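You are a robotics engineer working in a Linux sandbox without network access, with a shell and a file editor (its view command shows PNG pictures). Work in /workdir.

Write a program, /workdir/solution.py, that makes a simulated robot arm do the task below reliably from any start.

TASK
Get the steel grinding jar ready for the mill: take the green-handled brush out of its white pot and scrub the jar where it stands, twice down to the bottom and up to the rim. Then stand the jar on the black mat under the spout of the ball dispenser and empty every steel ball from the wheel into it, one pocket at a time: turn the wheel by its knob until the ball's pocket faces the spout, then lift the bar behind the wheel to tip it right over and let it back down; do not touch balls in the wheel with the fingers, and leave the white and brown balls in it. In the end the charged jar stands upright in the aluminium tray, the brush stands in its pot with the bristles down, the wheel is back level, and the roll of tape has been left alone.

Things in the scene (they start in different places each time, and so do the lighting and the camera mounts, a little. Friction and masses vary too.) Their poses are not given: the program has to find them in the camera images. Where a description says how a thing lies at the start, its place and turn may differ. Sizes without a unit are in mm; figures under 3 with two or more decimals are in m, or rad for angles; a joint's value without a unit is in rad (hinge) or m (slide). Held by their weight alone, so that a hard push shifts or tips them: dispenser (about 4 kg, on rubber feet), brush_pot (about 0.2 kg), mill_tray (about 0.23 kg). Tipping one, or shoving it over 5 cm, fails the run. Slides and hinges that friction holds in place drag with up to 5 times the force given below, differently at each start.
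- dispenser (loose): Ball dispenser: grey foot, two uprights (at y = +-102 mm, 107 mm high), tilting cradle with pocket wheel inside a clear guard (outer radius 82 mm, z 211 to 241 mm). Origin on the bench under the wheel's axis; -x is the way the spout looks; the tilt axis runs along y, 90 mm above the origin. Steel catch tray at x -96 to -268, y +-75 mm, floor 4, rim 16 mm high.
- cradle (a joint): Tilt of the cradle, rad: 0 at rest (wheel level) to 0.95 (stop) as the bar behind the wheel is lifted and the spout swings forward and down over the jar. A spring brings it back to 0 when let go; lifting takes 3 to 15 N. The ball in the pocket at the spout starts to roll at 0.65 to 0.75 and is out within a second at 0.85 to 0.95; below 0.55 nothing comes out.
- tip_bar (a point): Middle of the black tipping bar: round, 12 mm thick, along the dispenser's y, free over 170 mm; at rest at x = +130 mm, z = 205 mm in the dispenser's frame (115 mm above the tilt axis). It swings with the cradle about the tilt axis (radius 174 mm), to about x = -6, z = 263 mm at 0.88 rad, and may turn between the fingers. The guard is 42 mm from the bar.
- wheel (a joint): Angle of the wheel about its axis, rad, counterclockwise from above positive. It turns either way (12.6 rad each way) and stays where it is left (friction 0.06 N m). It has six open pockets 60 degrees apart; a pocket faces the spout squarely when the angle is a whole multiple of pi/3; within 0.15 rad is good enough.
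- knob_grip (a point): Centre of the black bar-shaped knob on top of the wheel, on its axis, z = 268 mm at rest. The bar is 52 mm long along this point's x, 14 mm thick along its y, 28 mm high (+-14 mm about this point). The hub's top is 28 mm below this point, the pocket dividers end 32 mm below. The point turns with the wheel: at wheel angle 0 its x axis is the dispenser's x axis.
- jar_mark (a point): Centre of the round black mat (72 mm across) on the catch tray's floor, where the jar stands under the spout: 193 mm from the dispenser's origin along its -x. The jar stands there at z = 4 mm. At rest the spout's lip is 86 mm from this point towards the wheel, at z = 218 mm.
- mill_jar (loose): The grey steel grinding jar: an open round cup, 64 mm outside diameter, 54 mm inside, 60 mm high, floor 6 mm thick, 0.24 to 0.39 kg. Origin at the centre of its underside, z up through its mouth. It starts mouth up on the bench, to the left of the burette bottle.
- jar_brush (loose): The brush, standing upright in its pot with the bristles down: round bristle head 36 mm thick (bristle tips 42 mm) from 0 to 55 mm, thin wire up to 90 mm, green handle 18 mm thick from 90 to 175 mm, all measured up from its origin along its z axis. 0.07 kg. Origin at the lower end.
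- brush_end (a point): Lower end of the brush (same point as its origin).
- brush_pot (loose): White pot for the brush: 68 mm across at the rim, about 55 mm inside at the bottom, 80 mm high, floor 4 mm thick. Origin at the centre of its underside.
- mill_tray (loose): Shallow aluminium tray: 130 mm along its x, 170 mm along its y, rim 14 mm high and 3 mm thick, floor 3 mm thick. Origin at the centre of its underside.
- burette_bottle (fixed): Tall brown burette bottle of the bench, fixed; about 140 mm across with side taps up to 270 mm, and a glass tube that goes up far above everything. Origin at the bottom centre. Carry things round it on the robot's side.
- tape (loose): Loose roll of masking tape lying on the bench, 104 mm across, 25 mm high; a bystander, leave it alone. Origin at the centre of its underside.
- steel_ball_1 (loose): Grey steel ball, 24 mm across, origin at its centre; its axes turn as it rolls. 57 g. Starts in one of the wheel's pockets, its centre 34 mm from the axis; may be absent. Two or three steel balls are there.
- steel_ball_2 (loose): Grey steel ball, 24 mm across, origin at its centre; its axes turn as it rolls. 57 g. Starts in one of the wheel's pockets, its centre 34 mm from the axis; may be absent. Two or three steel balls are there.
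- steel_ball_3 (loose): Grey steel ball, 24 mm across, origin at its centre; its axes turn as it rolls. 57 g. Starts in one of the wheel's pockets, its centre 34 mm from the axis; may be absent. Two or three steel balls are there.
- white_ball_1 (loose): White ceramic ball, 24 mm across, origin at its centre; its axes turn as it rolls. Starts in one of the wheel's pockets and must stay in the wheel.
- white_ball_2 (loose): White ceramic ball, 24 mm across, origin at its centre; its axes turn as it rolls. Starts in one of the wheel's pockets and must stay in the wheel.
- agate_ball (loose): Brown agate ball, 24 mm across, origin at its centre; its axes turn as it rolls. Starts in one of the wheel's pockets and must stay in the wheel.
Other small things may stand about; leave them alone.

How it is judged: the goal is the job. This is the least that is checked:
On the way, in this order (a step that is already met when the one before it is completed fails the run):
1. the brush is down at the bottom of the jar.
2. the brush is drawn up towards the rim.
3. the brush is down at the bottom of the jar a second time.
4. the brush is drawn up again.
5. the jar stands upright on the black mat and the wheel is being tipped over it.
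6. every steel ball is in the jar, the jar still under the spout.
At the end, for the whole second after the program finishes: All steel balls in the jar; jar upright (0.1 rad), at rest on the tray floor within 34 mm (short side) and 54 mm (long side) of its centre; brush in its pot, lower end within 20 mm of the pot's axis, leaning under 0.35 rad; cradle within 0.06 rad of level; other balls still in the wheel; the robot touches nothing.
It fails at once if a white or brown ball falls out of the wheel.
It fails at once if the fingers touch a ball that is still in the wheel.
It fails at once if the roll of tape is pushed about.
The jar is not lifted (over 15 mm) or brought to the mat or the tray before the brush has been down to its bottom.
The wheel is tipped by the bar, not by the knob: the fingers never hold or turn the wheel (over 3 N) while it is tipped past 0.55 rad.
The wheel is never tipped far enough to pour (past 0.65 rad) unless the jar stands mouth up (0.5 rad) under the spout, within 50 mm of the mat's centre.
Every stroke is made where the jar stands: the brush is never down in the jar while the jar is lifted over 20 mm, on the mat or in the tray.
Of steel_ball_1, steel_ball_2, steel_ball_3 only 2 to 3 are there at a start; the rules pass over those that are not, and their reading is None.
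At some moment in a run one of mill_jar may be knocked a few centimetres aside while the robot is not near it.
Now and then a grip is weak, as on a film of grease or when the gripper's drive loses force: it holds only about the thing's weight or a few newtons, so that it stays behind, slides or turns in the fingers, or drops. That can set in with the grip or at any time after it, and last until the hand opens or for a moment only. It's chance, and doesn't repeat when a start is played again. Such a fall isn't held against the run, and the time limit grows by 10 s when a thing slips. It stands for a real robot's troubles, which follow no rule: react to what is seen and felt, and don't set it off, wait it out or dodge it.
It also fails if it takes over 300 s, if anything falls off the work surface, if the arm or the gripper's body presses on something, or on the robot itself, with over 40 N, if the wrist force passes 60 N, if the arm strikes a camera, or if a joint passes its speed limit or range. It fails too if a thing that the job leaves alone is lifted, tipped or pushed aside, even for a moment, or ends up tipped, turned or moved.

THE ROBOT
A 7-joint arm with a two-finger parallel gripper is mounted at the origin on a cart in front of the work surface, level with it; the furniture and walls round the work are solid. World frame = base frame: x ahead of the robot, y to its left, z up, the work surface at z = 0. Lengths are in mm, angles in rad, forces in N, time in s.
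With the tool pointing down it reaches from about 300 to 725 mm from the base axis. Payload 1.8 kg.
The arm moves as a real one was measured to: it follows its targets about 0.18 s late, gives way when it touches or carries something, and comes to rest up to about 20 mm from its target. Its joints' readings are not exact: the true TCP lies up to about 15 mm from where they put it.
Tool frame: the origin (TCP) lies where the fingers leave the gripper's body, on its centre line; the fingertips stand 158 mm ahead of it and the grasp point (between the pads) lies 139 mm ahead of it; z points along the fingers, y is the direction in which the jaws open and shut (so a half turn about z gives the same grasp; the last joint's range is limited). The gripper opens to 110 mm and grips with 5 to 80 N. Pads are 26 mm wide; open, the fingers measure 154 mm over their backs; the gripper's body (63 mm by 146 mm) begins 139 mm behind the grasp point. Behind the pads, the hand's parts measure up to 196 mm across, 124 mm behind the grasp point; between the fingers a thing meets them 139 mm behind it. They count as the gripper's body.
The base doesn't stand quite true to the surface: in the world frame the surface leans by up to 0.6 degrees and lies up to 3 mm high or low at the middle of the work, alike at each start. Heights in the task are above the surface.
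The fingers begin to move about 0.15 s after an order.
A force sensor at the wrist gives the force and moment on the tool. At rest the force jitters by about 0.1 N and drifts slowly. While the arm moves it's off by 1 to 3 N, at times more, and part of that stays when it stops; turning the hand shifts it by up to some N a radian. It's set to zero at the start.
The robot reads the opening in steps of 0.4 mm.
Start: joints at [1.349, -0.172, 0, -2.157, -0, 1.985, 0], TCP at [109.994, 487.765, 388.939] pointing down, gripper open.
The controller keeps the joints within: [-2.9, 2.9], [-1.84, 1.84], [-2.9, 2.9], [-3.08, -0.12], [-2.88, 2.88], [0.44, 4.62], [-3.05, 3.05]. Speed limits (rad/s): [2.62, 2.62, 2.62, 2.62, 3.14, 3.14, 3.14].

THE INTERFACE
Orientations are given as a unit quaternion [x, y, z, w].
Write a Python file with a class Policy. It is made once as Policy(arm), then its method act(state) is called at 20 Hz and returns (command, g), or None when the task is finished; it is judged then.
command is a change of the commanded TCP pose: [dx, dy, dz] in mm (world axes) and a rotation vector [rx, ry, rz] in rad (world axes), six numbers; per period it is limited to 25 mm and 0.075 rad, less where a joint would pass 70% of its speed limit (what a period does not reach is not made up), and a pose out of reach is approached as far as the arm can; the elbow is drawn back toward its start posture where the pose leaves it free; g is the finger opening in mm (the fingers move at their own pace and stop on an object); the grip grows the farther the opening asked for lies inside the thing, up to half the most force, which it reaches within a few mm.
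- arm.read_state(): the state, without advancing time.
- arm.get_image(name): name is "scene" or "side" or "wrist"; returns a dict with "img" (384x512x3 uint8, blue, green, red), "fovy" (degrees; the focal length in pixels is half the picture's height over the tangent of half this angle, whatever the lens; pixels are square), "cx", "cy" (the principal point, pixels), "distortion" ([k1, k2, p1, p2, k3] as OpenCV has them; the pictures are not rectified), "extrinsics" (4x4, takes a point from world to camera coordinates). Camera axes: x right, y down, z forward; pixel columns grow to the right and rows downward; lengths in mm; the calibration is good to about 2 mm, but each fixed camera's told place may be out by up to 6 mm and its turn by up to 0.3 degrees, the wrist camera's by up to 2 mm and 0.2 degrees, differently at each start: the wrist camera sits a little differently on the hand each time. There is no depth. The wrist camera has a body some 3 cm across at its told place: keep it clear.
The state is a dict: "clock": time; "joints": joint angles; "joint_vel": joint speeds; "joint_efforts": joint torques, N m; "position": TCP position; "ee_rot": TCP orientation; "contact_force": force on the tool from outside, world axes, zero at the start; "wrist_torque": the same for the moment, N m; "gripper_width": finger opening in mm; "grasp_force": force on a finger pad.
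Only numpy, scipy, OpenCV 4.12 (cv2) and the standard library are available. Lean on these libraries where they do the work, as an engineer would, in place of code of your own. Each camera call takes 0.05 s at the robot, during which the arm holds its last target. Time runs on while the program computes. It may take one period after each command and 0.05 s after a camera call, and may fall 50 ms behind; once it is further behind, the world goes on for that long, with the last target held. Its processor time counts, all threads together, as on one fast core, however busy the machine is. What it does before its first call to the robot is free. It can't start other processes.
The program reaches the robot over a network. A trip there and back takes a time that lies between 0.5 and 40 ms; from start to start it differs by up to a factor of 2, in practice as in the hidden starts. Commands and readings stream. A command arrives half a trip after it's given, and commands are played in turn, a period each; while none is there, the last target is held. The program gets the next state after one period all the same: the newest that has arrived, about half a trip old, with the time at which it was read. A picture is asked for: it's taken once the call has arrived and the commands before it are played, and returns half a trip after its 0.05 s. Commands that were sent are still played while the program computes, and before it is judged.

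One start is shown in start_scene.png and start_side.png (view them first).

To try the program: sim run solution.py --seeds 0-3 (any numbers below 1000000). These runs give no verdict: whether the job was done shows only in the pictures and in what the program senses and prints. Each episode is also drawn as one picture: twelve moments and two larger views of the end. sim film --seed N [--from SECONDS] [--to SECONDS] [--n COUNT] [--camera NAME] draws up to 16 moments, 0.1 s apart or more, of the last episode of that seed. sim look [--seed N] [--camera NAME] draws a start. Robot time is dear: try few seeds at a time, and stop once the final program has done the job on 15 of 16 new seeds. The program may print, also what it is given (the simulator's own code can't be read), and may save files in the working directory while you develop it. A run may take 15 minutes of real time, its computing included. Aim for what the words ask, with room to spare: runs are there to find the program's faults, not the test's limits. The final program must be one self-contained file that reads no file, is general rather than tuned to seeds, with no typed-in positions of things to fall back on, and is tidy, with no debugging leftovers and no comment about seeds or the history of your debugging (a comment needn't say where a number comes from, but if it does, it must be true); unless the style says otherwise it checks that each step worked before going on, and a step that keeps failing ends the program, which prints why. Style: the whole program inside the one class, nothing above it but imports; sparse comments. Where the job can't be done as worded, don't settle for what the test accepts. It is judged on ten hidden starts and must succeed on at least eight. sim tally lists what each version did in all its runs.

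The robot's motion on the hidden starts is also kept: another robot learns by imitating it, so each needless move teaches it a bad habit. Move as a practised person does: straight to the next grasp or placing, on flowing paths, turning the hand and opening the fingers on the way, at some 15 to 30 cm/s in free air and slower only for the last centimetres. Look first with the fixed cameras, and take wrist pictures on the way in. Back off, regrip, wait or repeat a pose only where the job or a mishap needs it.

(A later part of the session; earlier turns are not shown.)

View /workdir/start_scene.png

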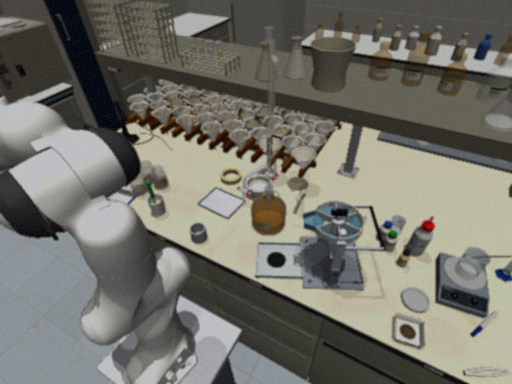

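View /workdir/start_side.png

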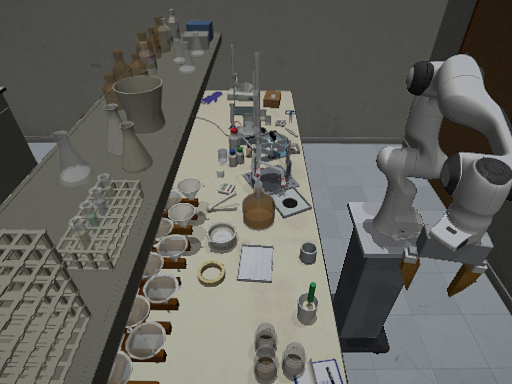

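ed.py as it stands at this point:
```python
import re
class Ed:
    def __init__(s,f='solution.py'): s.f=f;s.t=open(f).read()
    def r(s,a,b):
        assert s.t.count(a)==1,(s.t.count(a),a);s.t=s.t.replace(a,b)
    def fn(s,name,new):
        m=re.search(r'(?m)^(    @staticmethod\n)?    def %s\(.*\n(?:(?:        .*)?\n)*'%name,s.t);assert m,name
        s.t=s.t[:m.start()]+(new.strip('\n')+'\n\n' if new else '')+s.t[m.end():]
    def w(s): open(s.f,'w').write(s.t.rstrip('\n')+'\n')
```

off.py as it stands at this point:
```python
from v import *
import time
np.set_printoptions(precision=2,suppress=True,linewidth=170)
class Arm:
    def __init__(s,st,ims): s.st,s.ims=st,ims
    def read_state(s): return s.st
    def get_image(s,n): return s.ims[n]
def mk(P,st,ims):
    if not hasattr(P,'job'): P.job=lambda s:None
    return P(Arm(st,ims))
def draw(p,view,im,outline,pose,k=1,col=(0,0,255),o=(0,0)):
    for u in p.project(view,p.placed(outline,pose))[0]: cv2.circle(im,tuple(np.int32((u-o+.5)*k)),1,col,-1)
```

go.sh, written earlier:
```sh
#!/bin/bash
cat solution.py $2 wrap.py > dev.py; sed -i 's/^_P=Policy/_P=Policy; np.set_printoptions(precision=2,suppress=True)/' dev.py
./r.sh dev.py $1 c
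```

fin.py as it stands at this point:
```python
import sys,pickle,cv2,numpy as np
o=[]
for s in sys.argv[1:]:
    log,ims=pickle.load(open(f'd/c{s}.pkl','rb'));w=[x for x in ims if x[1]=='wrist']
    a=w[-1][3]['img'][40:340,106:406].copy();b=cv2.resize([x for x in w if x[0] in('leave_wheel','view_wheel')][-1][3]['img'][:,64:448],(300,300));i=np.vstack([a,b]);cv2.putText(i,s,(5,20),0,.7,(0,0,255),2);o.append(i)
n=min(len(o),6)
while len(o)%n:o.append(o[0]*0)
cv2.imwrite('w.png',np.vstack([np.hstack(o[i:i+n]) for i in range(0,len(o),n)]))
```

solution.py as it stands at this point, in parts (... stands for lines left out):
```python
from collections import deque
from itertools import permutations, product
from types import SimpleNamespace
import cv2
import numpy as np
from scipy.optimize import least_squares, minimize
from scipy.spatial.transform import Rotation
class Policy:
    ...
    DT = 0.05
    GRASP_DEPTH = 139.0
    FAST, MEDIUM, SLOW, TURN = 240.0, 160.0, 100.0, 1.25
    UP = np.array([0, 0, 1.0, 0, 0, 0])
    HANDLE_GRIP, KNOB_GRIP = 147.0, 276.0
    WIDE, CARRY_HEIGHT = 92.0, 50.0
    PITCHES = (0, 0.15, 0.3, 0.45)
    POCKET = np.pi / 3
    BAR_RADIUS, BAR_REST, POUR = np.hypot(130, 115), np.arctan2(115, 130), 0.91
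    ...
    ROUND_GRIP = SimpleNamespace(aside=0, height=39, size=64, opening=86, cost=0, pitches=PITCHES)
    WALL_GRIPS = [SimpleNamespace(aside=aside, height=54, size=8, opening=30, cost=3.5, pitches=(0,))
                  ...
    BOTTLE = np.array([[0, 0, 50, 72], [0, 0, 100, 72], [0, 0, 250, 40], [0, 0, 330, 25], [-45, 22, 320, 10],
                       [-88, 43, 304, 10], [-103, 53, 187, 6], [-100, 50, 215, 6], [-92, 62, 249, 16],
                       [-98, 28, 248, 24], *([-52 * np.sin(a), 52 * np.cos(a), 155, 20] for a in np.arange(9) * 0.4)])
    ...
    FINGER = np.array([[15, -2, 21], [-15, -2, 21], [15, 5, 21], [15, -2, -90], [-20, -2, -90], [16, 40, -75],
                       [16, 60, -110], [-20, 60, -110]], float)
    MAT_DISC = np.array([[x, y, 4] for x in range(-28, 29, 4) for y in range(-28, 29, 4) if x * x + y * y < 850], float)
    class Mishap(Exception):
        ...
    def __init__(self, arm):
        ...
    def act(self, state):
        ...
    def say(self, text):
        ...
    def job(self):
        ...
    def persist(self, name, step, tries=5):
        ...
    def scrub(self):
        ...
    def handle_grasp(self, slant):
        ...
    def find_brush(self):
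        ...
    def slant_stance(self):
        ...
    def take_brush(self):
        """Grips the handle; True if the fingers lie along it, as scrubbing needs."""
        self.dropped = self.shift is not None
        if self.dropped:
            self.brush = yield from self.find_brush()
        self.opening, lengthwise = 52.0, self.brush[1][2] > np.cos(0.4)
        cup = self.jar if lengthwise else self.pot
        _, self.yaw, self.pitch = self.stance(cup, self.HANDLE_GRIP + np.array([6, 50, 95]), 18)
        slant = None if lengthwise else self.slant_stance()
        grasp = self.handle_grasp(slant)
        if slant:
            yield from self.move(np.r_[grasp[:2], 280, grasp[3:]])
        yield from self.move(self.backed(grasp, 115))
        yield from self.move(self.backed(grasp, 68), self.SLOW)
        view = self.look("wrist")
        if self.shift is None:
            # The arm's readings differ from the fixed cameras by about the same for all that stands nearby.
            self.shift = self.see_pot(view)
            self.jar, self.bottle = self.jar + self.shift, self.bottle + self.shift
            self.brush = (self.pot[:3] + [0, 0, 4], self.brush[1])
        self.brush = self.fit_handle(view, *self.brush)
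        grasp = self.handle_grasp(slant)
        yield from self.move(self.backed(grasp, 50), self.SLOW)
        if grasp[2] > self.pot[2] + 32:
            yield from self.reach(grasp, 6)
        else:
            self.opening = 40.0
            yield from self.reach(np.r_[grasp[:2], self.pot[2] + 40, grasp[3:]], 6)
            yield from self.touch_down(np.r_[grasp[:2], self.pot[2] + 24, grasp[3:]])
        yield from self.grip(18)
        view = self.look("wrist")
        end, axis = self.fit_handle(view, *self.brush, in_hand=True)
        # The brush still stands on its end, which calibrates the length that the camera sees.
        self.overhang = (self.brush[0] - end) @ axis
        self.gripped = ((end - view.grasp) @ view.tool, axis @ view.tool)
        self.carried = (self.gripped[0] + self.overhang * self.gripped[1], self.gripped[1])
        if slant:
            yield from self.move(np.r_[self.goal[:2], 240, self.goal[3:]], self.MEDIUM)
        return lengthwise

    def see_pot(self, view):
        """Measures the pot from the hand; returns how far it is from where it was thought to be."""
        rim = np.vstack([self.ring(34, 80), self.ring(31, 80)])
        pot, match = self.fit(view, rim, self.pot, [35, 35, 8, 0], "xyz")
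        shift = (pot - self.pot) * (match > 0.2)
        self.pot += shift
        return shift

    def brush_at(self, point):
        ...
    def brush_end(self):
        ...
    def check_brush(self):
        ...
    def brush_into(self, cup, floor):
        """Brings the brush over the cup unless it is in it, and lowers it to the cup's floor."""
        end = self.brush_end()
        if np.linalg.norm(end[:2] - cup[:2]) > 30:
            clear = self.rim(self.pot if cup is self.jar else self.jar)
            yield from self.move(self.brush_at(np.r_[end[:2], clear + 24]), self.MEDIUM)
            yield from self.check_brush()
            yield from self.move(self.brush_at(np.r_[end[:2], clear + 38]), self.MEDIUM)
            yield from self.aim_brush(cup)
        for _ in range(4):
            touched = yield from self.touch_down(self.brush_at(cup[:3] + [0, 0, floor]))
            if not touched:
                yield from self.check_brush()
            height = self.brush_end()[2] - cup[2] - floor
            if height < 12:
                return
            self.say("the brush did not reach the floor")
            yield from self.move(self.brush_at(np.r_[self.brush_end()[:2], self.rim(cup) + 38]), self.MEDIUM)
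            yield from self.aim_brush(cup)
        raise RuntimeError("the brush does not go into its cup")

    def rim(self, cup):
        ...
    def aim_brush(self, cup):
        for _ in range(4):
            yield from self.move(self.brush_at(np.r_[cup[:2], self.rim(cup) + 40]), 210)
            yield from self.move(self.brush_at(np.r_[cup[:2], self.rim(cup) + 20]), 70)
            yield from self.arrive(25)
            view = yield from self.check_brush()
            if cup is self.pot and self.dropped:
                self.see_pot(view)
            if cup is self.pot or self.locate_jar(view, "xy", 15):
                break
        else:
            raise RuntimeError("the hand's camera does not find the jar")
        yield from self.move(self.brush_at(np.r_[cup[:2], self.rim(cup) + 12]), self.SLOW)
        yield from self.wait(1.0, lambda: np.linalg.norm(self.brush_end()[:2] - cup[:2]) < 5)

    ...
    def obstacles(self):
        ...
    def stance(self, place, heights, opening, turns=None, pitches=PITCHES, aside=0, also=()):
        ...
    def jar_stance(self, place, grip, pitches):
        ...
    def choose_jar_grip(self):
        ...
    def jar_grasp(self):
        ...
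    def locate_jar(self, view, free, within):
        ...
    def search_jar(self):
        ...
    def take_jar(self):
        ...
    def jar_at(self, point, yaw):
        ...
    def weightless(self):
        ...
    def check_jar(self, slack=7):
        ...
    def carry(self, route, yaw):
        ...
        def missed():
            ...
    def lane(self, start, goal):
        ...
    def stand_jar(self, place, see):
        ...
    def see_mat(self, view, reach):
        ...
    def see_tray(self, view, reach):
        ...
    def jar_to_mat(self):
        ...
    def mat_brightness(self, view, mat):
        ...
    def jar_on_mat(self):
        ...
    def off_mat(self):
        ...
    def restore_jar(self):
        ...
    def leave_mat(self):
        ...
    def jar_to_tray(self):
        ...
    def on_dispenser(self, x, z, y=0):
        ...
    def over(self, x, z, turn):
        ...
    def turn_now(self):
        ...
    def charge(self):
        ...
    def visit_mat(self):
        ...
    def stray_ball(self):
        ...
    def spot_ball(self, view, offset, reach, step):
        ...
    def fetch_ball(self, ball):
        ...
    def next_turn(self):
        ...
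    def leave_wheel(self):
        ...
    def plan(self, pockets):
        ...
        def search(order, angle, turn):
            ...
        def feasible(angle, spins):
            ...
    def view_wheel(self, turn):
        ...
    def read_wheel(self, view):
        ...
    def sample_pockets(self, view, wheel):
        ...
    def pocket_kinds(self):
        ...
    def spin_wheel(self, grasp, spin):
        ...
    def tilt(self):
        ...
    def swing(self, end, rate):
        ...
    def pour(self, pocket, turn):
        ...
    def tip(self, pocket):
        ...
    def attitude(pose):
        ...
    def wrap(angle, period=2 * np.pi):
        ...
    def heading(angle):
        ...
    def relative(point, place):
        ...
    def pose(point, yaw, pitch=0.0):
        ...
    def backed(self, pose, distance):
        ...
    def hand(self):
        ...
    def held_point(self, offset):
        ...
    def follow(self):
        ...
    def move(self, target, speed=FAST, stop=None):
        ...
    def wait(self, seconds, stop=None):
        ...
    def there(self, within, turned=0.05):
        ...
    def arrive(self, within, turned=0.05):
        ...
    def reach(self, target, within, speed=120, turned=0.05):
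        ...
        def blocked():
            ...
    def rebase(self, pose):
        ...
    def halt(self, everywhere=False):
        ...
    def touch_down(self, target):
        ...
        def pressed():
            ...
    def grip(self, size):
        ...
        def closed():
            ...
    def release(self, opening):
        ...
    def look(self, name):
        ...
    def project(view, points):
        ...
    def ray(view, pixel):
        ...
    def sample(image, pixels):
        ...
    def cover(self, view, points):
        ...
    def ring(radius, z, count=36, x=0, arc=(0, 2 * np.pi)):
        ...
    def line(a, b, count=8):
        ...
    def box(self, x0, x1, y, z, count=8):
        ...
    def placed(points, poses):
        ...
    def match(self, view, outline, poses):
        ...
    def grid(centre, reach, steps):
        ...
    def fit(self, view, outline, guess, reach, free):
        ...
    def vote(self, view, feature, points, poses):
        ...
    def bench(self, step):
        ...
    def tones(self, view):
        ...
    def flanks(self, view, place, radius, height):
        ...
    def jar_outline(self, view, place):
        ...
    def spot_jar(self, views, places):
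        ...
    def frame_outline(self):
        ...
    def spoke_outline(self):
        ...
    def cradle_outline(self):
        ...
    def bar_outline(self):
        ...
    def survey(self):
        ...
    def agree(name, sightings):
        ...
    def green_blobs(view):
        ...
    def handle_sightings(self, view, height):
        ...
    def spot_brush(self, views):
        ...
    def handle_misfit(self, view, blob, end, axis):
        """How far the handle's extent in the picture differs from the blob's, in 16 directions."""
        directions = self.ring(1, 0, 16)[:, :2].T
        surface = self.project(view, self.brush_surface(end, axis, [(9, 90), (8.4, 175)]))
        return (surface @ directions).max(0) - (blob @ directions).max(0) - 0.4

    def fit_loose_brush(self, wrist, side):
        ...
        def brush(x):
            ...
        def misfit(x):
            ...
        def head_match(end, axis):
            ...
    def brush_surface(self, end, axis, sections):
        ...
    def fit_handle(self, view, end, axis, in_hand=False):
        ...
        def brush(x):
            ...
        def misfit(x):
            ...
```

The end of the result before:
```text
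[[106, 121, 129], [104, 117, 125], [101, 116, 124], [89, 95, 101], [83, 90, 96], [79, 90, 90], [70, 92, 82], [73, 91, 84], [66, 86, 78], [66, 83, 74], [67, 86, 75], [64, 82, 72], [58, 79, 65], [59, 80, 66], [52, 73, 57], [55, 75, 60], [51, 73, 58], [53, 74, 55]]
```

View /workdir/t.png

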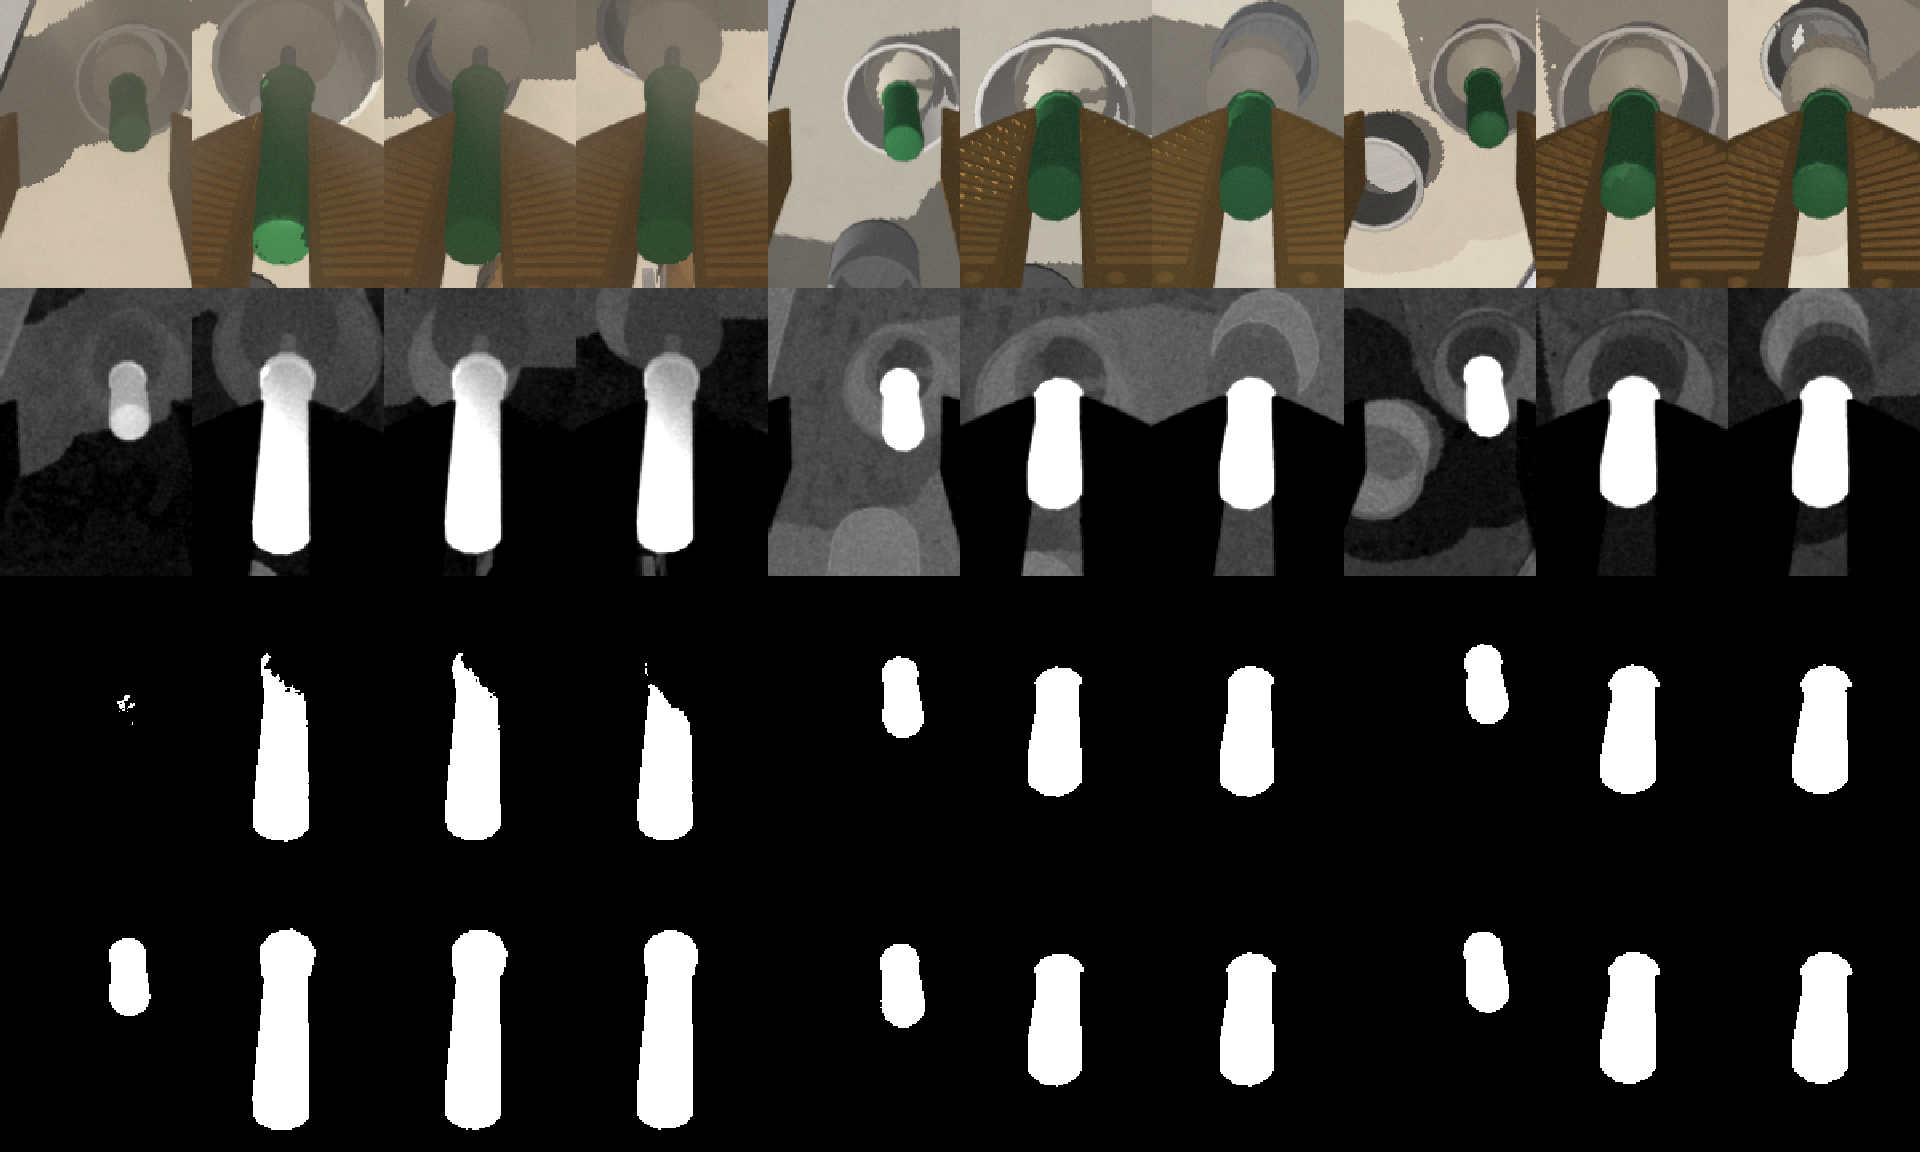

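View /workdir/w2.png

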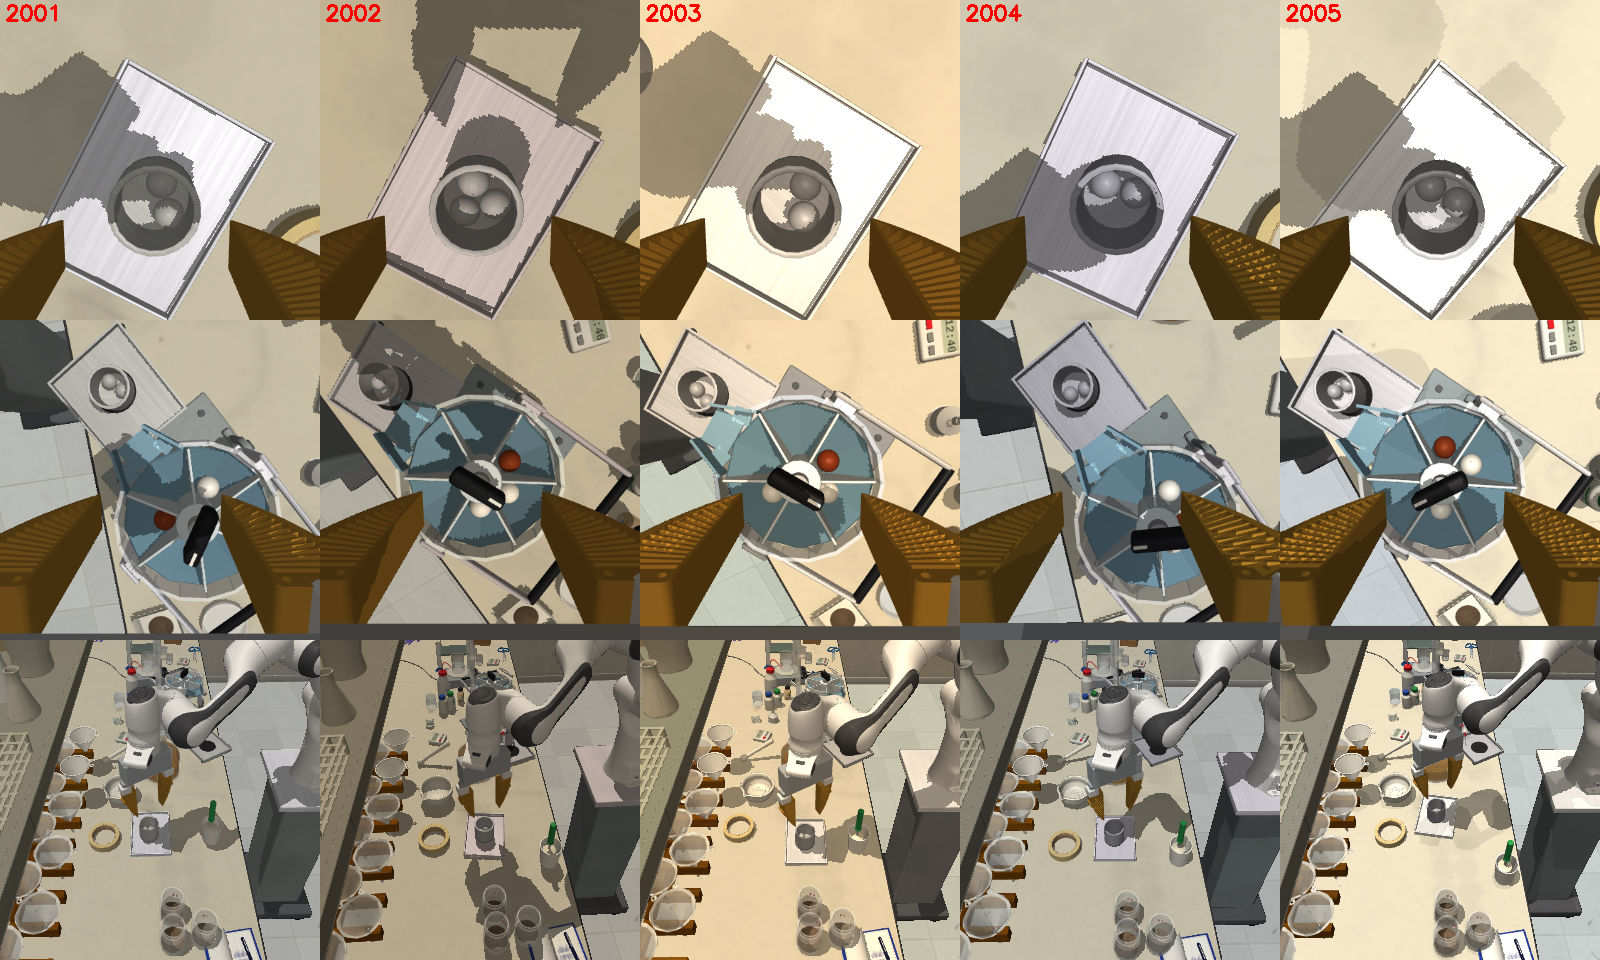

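```bash
cd /workdir && cp solution.py sol_v5.py && cat > e11.py <<'E'
from ed import Ed
e=Ed()
e.fn('green_blobs','''
    @staticmethod
    def green_blobs(view):
        """Outlines of what is greener than the rest; the bar is low, for sheen and haze wash the green out."""
        blue, green, red = cv2.split(cv2.GaussianBlur(np.float32(view.image), (0, 0), 0.7))
        excess = green - np.maximum(blue, red)
        excess -= max(1, np.percentile(excess[::3, ::3], 93) + 2)
        outlines = cv2.findContours(np.uint8(excess > 0), cv2.RETR_EXTERNAL, cv2.CHAIN_APPROX_NONE)[0]
        blobs = []
        for outline in outlines:
            if cv2.contourArea(outline) > 15:
                inside = cv2.fillPoly(np.zeros(excess.shape, np.uint8), [outline], 1)
                if cv2.mean(excess, inside)[0] > 4:
                    blobs.append(outline[:, 0].astype(float))
        return blobs
''')
e.w()
E
python3 e11.py; cat > t21.py <<'E'
from off import *
import pickle,glob,sol_v5
from solution import Policy
T=[];n=0
for f in sorted(glob.glob('d/c[0-9]*.pkl')):
    log,ims=pickle.load(open(f,'rb'));p=mk(Policy,log[0][0],{x[1]:x[3] for x in ims[:3]});q=mk(sol_v5.Policy,log[0][0],{x[1]:x[3] for x in ims[:3]})
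    try:p.survey();q.survey()
    except RuntimeError as e:print(f,e);continue
    if np.linalg.norm(p.pot-q.pot)>3:print(f,'pot',p.pot-q.pot)
    for x in ims[1:]:
        if x[0] not in('take_brush','check_brush','scrub','find_brush'):continue
        p.arm.ims[x[1]]=x[3];p.state=x[2];v=p.look(x[1]);A,B=p.green_blobs(v),q.green_blobs(v);n+=1
        b,g,r=cv2.split(cv2.GaussianBlur(np.float32(v.image),(0,0),.7));lev=np.percentile(g-np.maximum(b,r),93)
        D=p.ring(1,0,16)[:,:2].T
        if not A or not B:print(f,x[0],len(A),len(B));continue
        a,b=max(A,key=len),max(B,key=len);d=(a@D).max(0)-(b@D).max(0);T.append((d.mean(),lev))
        if abs(d).max()>2.6 or len(A)>1:print(f,x[0],'%.1f'%x[2]['clock'],len(A),len(B),'%.1f %.1f lev %.1f'%(d.min(),d.max(),lev))
print(n,np.percentile(T,[0,10,50,90,100],axis=0))
E
python3 t21.py
```

```text
d/c10.pkl find_brush 7.4 3 2 0.0 0.8 lev -0.2
d/c10.pkl find_brush 14.4 3 1 0.0 1.1 lev -0.2
d/c10.pkl find_brush 21.9 3 2 0.0 1.4 lev -0.2
d/c10.pkl find_brush 29.8 3 2 0.0 1.4 lev -0.2
d/c11.pkl scrub 15.3 1 1 0.6 2.9 lev -1.7
d/c16.pkl find_brush 6.3 1 1 0.0 14.9 lev -1.2
d/c16.pkl find_brush 6.3 4 3 0.0 9.2 lev -0.6
d/c16.pkl take_brush 7.6 1 1 0.0 18.3 lev -1.1
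d/c16.pkl take_brush 9.1 1 1 0.0 21.0 lev -0.7
d/c16.pkl check_brush 10.9 1 1 0.2 32.7 lev -1.3
d/c16.pkl find_brush 16.7 1 2 0.2 21.0 lev -1.7
d/c16.pkl find_brush 16.7 4 3 -188.0 188.6 lev -0.6
d/c16.pkl find_brush 18.0 1 2 0.2 35.1 lev -1.9
d/c16.pkl find_brush 18.0 4 3 -187.3 188.9 lev -0.6
d/c16.pkl find_brush 19.7 4 3 -187.3 188.9 lev -0.6
d/c16.pkl check_brush 29.9 1 1 0.4 25.9 lev -1.4
d/c18.pkl find_brush 13.1 3 3 0.0 1.0 lev -0.1
d/c2000.pkl take_brush 2.2 1 1 5.5 27.1 lev -0.4
d/c2000.pkl take_brush 3.8 1 1 0.2 16.9 lev 0.2
d/c2000.pkl check_brush 4.5 1 1 0.2 30.2 lev 0.2
d/c2000.pkl check_brush 6.1 1 1 0.0 16.9 lev 0.1
d/c2000.pkl check_brush 6.7 1 1 0.0 30.8 lev -0.1
d/c2000.pkl check_brush 8.8 1 1 0.2 15.8 lev 0.0
d/c2000.pkl check_brush 9.4 1 1 0.0 29.1 lev 0.0
d/c2000.pkl check_brush 11.5 1 1 0.0 19.7 lev 0.1
d/c2000.pkl check_brush 12.1 1 1 0.0 29.7 lev -0.0
d/c2000.pkl check_brush 14.2 1 1 0.0 19.4 lev 0.1
d/c2000.pkl check_brush 14.8 1 1 0.0 30.0 lev 0.0
d/c2000.pkl check_brush 16.9 1 1 0.0 20.8 lev 0.1
d/c2000.pkl check_brush 17.5 1 1 0.0 29.1 lev 0.0
d/c22.pkl take_brush 1.9 1 1 0.3 16.9 lev 0.0
d/c22.pkl take_brush 3.4 1 1 0.2 22.5 lev -0.3
d/c22.pkl check_brush 4.1 1 1 0.0 22.0 lev -0.2
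d/c22.pkl check_brush 6.4 1 1 0.2 6.9 lev 0.4
d/c22.pkl check_brush 9.3 1 1 0.0 21.6 lev 0.3
d/c22.pkl check_brush 11.2 1 1 0.0 5.5 lev 0.2
d/c22.pkl check_brush 13.4 1 1 0.2 23.5 lev 0.0
d/c22.pkl scrub 15.9 1 1 0.0 15.7 lev -0.3
d/c236.pkl take_brush 2.3 1 1 0.6 21.2 lev -1.6
d/c5.pkl pot [0.03 6.05 0.   0.  ]
d/c5.pkl take_brush 6.8 4 2 0.0 1.0 lev 0.9
d/c5.pkl take_brush 6.8 4 3 -203.3 203.6 lev -0.9
d/c7.pkl find_brush 12.4 3 3 0.0 1.4 lev 0.3
d/c8.pkl check_brush 9.4 1 1 0.2 19.2 lev -0.3
d/c8.pkl take_brush 11.9 9 2 -191.7 220.2 lev 1.7
d/c8.pkl take_brush 11.9 5 2 -149.4 142.8 lev 1.9
d/c8.pkl take_brush 12.6 1 1 0.0 15.3 lev -0.1
d/c8.pkl scrub 19.1 1 1 0.0 13.0 lev -0.4
343 [[ 0.07 -3.87]
 [ 0.41 -1.66]
 [ 0.61 -0.48]
 [ 3.4   1.36]
 [15.81  9.08]]
```

```bash
cd /workdir && cat > e12.py <<'E'
from ed import Ed
e=Ed()
e.r("(blob @ directions).max(0) - 0.4","(blob @ directions).max(0)")
e.r('''        end, axis = self.fit_handle(view, *self.brush, in_hand=True)
''','''        end, axis = self.fit_handle(view, *self.between_pads(view, *self.brush), in_hand=True)
''')
e.r('''    def see_pot(self''','''    @staticmethod
    def between_pads(view, end, axis):
        across = view.tool[:, 1]
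        axis = axis - (axis @ across) * across
        return end - ((end - view.grasp) @ across) * across, axis / np.linalg.norm(axis)

    def see_pot(self''')
e.r('''        for _ in range(4):
            touched = yield from self.touch_down(self.brush_at(cup[:3] + [0, 0, floor]))
''','''        # Should the bristles catch on the rim, the next tries go a little to each side.
        for x, y in ((0, 0), (0, 0), (7, 0), (-7, 0), (0, 7), (0, -7)):
            if x or y:
                yield from self.move(self.goal + [x, y, 0, 0, 0, 0], self.SLOW)
                yield from self.arrive(3)
            touched = yield from self.touch_down(self.brush_at(cup[:3] + [x, y, floor]))
''')
e.w()
E
python3 e12.py; cat > t22.py <<'E'
from off import *
import pickle
from solution import Policy
T=[]
for s in (16,22,8,236,2000,234):
    log,ims=pickle.load(open(f'd/c{s}.pkl','rb'));p=mk(Policy,log[0][0],{x[1]:x[3] for x in ims[:3]});p.survey();C=[]
    for x in [x for x in ims if x[0] in('take_brush','check_brush','scrub') and x[1]=='wrist'][:4]:
        p.arm.ims[x[1]]=x[3];v=p.look('wrist');im=cv2.resize(v.image,None,fx=1.5,fy=1.5)
        for b in p.green_blobs(v):cv2.polylines(im,[np.int32(b*1.5+.5)],1,(0,0,255))
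        C.append(im[200:480,260:500])
    T.append(np.vstack(C))
cv2.imwrite('t.png',np.hstack(T))
E
python3 t22.py; ./go.sh 2000,22 inj_log.py | grep -v pockets; python3 fin.py 2000 22; grep pockets last.log
```

View /workdir/t.png

View /workdir/w.png

```text
seed 2000: ran (73.71 s, 0.11 s of it while the program computed)
  peaks (forces smoothed over 0.04 s; joint_speed as a share of its limit): {'wrist_N': 10.77, 'joint_speed': 0.43}
  printed:
      4.3 s  carried (array([  4.34,  -1.12, 147.99]), array([-0.02,  0.  , -1.  ])) pot [406.4  294.55   1.96   0.  ] shift [ 8.42 -2.07  1.96  0.  ]
      5.9 s  carried (array([  4.56,  -1.18, 148.02]), array([-0.02,  0.  , -1.  ])) pot [406.4  294.55   1.96   0.  ] shift [ 8.42 -2.07  1.96  0.  ]
      5.9 s  jar [452.61  79.24   1.96   0.  ] moved [-3.08 -1.54  0.    0.  ] True m=[0.29]
      7.8 s  touch True [ 1.71  0.13 -0.63  0.    0.   -0.01]
      8.7 s  carried (array([  4.5 ,  -1.15, 147.89]), array([-0.02,  0.  , -1.  ])) pot [406.4  294.55   1.96   0.  ] shift [ 8.42 -2.07  1.96  0.  ]
      9.9 s  touch True [ 0.54 -0.03 -0.3  -0.    0.    0.  ]
     10.5 s  carried (array([  4.69,  -1.32, 148.02]), array([-0.03,  0.  , -1.  ])) pot [406.4  294.55   1.96   0.  ] shift [ 8.42 -2.07  1.96  0.  ]
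     12.0 s  carried (array([  4.25,  -1.05, 147.88]), array([-0.02,  0.  , -1.  ])) pot [406.4  294.55   1.96   0.  ] shift [ 8.42 -2.07  1.96  0.  ]
     13.8 s  touch True [ 1.16  0.33  0.09 -0.    0.   -0.  ]
     16.0 s  jar [452.25  81.56   3.74   0.  ] moved [-0.36  2.33  1.77  0.  ] True m=[0.71]
     21.4 s  touch True [ 1.55  0.09  1.28  0.01  0.   -0.01]
     22.3 s  jar [ 411.96 -155.96    6.98    0.  ] moved [ 1.62 -1.81  0.7   0.  ] True m=[0.6]
     31.1 s  jar [ 441.81 -188.62    6.98    0.  ] moved [ 29.85 -32.65   0.     0.  ] True m=[0.64]
     31.1 s  the jar has been moved off the mat
     31.6 s  jar [ 443.09 -186.83    3.91    0.  ] moved [ 1.28  1.78 -3.07  0.  ] True m=[0.62]
     36.1 s  touch True [ 0.07 -0.08 -3.31 -0.   -0.   -0.01]
     37.0 s  jar [ 409.48 -155.03    4.6     0.  ] moved [ 0.62 -1.7  -1.82  0.  ] True m=[0.65]
     63.9 s  jar [ 406.11 -154.7     4.6     0.  ] moved [-3.37  0.33  0.    0.  ] True m=[0.53]
     64.3 s  jar [ 406.24 -152.74    7.58    0.  ] moved [0.13 1.96 2.98 0.  ] True m=[0.54]
     71.0 s  touch True [ 0.97 -0.09 -1.84 -0.01 -0.   -0.  ]
     71.9 s  jar [591.06 291.67   6.09   0.  ] moved [ 1.84  0.74 -0.28  0.  ] True m=[0.68]
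     72.4 s  finished
    TAG 28212405_5354
seed 22: ran (64.68 s, 0.1 s of it while the program computed)
  peaks (forces smoothed over 0.04 s; joint_speed as a share of its limit): {'wrist_N': 14.08, 'joint_speed': 0.41}
  printed:
      4.2 s  carried (array([-23.45,  -0.21, 140.51]), array([ 0.18, -0.  , -0.98])) pot [407.15 475.12   2.69   0.  ] shift [19.15  0.19  2.69  0.  ]
      6.4 s  carried (array([-23.46,  -0.22, 140.47]), array([ 0.19, -0.  , -0.98])) pot [407.15 475.12   2.69   0.  ] shift [19.15  0.19  2.69  0.  ]
      6.4 s  jar [437.33 126.13   2.69   0.  ] moved [ 3.04 -2.03  0.    0.  ] False m=[-0.]
      7.0 s  carried (array([-23.61,  -0.21, 140.62]), array([ 0.19, -0.  , -0.98])) pot [407.15 475.12   2.69   0.  ] shift [19.15  0.19  2.69  0.  ]
      7.0 s  jar [429.35 120.19   2.69   0.  ] moved [-7.98 -5.94  0.    0.  ] True m=[0.19]
      8.6 s  touch True [ 2.   -0.01 -0.21 -0.    0.   -0.  ]
      9.5 s  carried (array([-23.48,  -0.35, 141.26]), array([ 0.18, -0.  , -0.98])) pot [407.15 475.12   2.69   0.  ] shift [19.15  0.19  2.69  0.  ]
     10.8 s  touch True [ 0.69 -1.26 -0.75 -0.   -0.   -0.  ]
     11.4 s  carried (array([-23.39,  -0.35, 140.27]), array([ 0.19,  0.  , -0.98])) pot [407.15 475.12   2.69   0.  ] shift [19.15  0.19  2.69  0.  ]
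     13.6 s  carried (array([-23.49,  -0.36, 140.83]), array([ 0.19,  0.  , -0.98])) pot [407.15 475.12   2.69   0.  ] shift [19.15  0.19  2.69  0.  ]
     15.3 s  touch True [ 1.97 -0.53  0.84 -0.   -0.   -0.01]
     18.2 s  jar [430.3  119.39  -3.49   0.  ] moved [ 0.95 -0.79 -6.18  0.  ] True m=[0.78]
     23.7 s  touch True [ 2.39 -0.32  1.09  0.    0.   -0.  ]
     24.6 s  jar [ 395.48 -181.8     4.49    0.  ] moved [ 0.22 -1.72 -0.6   0.  ] True m=[0.76]
     55.1 s  jar [ 387.87 -180.27    4.49    0.  ] moved [-7.6   1.52  0.    0.  ] True m=[0.71]
     55.5 s  jar [ 392.76 -179.39    7.82    0.  ] moved [4.89 0.88 3.33 0.  ] True m=[0.72]
     62.0 s  touch True [ 3.18  0.64 -3.05 -0.   -0.01 -0.  ]
     62.9 s  jar [573.95 191.71   6.3    0.  ] moved [1.75 0.07 1.8  0.  ] True m=[0.78]
     63.4 s  finished
    TAG 28209724_5357
seed 22 drawn, picture: /workdir/pics/film_162_22.png
seed 2000 drawn, picture: /workdir/pics/film_162_2000.png
2 run
     24.3 s  pockets: empty, white, steel, unseen, white, agate
     39.6 s  pockets: empty, white, steel, unseen, white, agate
     50.2 s  pockets: empty, white, empty, steel, white, agate
     62.3 s  pockets: empty, white, empty, empty, white, agate
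     26.6 s  pockets: empty, agate, steel, unseen, steel, white
     41.2 s  pockets: empty, agate, steel, unseen, empty, white
     53.8 s  pockets: empty, agate, empty, white, empty, white
```

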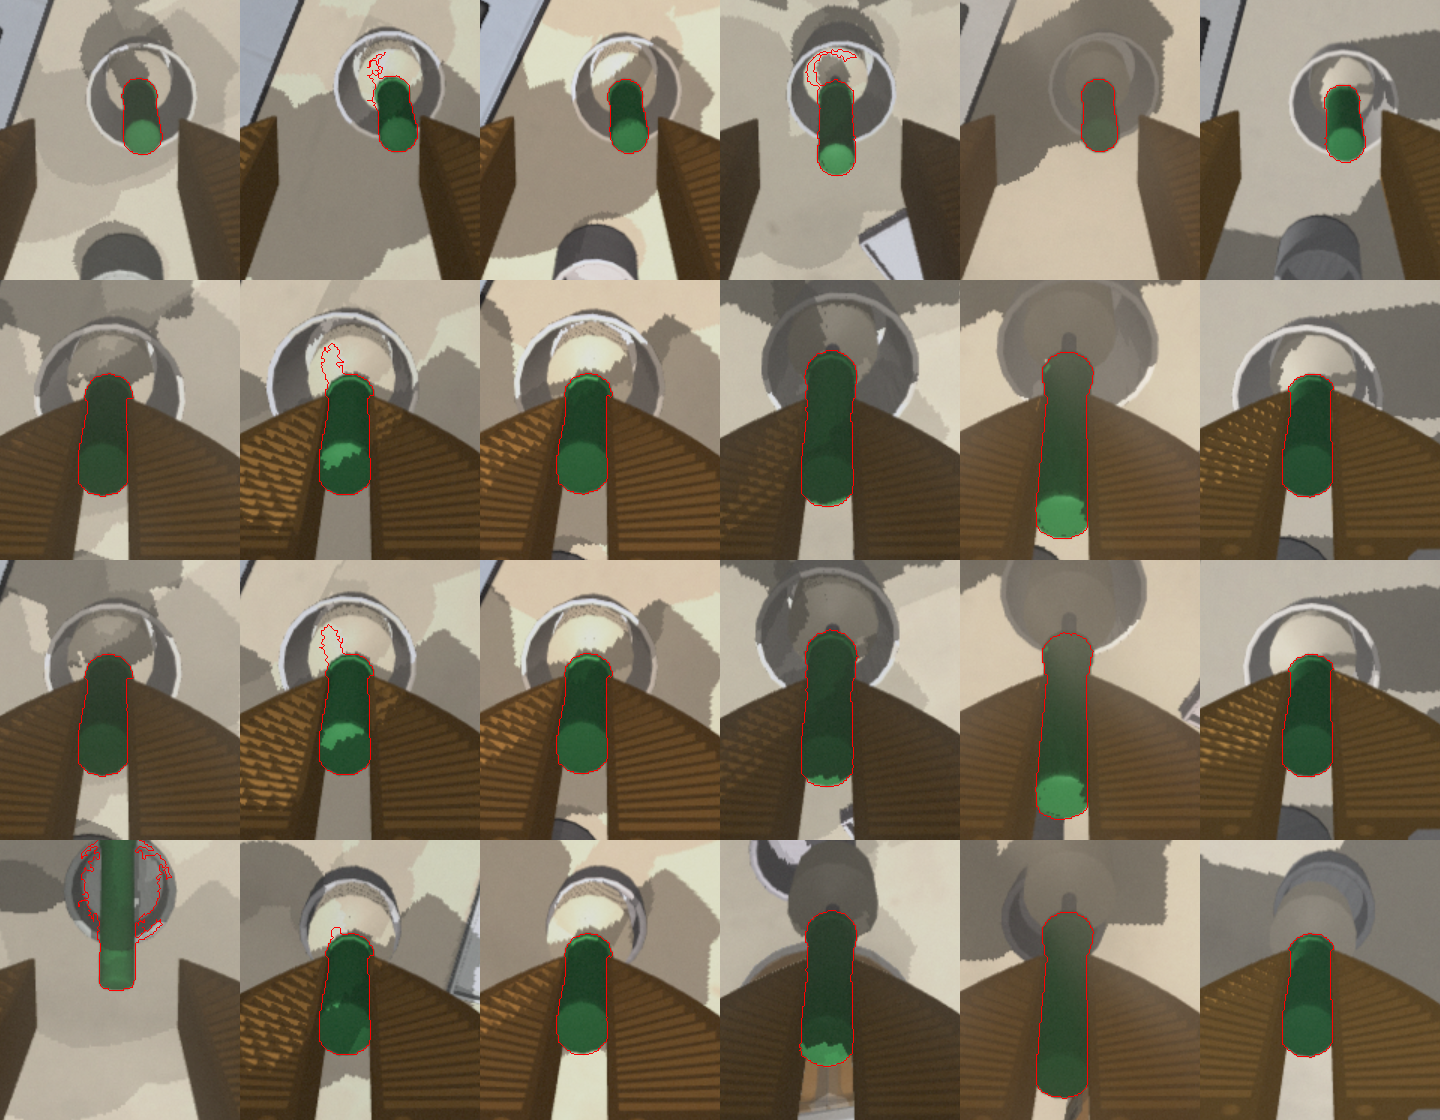

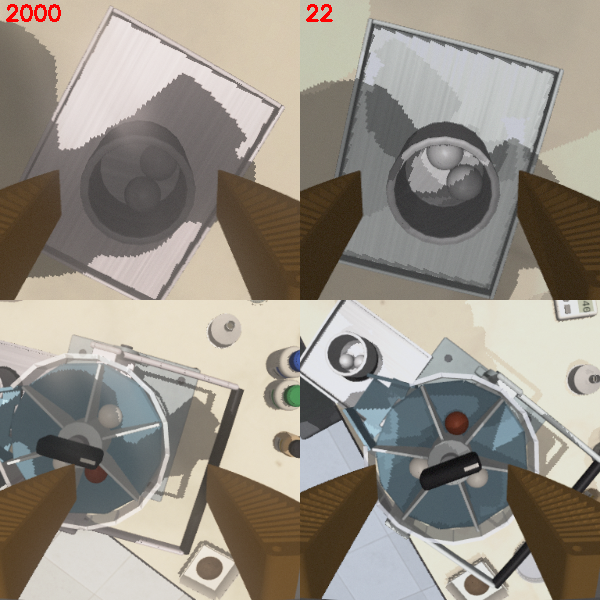

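```bash
cd /workdir && cat > e13.py <<'E'
from ed import Ed
e=Ed()
e.fn('green_blobs','''
    @staticmethod
    def green_blobs(view):
        """Outlines of green things, each cut at a share of its own greenness, which sheen and haze can weaken."""
        blue, green, red = cv2.split(cv2.GaussianBlur(np.float32(view.image), (0, 0), 0.7))
        greenness = (green - np.maximum(blue, red)) / (green + 20)
        _, labels, stats, _ = cv2.connectedComponentsWithStats(np.uint8(greenness > 0.02))
        mask = np.zeros(labels.shape, bool)
        for label in np.flatnonzero(stats[1:, cv2.CC_STAT_AREA] > 20) + 1:
            patch = labels == label
            strength = np.sort(greenness[patch])[-min(200, stats[label, cv2.CC_STAT_AREA] // 4)]
            if strength > 0.06:
                mask |= patch & (greenness > 0.17 * strength)
        outlines = cv2.findContours(np.uint8(mask), cv2.RETR_EXTERNAL, cv2.CHAIN_APPROX_NONE)[0]
        return [blob[:, 0].astype(float) for blob in outlines if cv2.contourArea(blob) > 15]
''')
e.w()
E
python3 e13.py; python3 t21.py; python3 t22.py; python3 - <<'E'
import sys;sys.path.insert(0,'/workdir')
from off import *
from solution import Policy
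p=mk(Policy,*L(3))
for n in('wrist','scene','side'):
    v=p.look(n);t=time.time();b=p.green_blobs(v);print(n,len(b),time.time()-t)
E
```

View /workdir/t.png

```text
d/c10.pkl find_brush 7.4 3 2 0.0 0.8 lev -0.2
d/c10.pkl find_brush 14.4 3 1 0.0 0.8 lev -0.2
d/c10.pkl find_brush 21.9 3 2 0.0 1.0 lev -0.2
d/c10.pkl find_brush 29.8 3 2 0.0 1.0 lev -0.2
d/c12.pkl pot [-0.04 -3.47  0.    0.  ]
d/c16.pkl find_brush 6.3 3 3 0.0 1.0 lev -0.6
d/c16.pkl find_brush 16.7 1 2 0.0 20.2 lev -1.7
d/c16.pkl find_brush 16.7 3 3 0.0 0.8 lev -0.6
d/c16.pkl find_brush 18.0 1 2 0.2 34.5 lev -1.9
d/c16.pkl find_brush 18.0 3 3 0.0 0.8 lev -0.6
d/c16.pkl find_brush 19.7 3 3 0.0 0.8 lev -0.6
d/c18.pkl find_brush 13.1 3 3 0.0 0.8 lev -0.1
d/c2000.pkl take_brush 2.2 1 1 5.5 27.3 lev -0.4
d/c2000.pkl check_brush 4.3 1 1 0.0 5.6 lev 0.0
d/c2000.pkl check_brush 8.7 1 1 0.0 5.5 lev -0.1
d/c2000.pkl check_brush 12.0 1 1 0.0 8.9 lev -0.0
d/c2000.pkl scrub 14.5 1 1 0.0 10.5 lev 0.0
d/c5.pkl take_brush 6.8 4 2 0.0 0.8 lev 0.9
d/c5.pkl take_brush 6.8 3 3 0.0 0.6 lev -0.9
d/c7.pkl find_brush 12.4 3 3 0.0 0.8 lev 0.3
d/c8.pkl take_brush 11.9 4 2 0.0 1.4 lev 1.7
d/c8.pkl take_brush 11.9 4 2 0.2 0.8 lev 1.9
339 [[ 0.05 -3.87]
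 [ 0.18 -1.67]
 [ 0.29 -0.5 ]
 [ 0.41  1.37]
 [13.35  9.08]]
wrist 0 0.00619816780090332
scene 6 0.005757808685302734
side 3 0.004621267318725586
```

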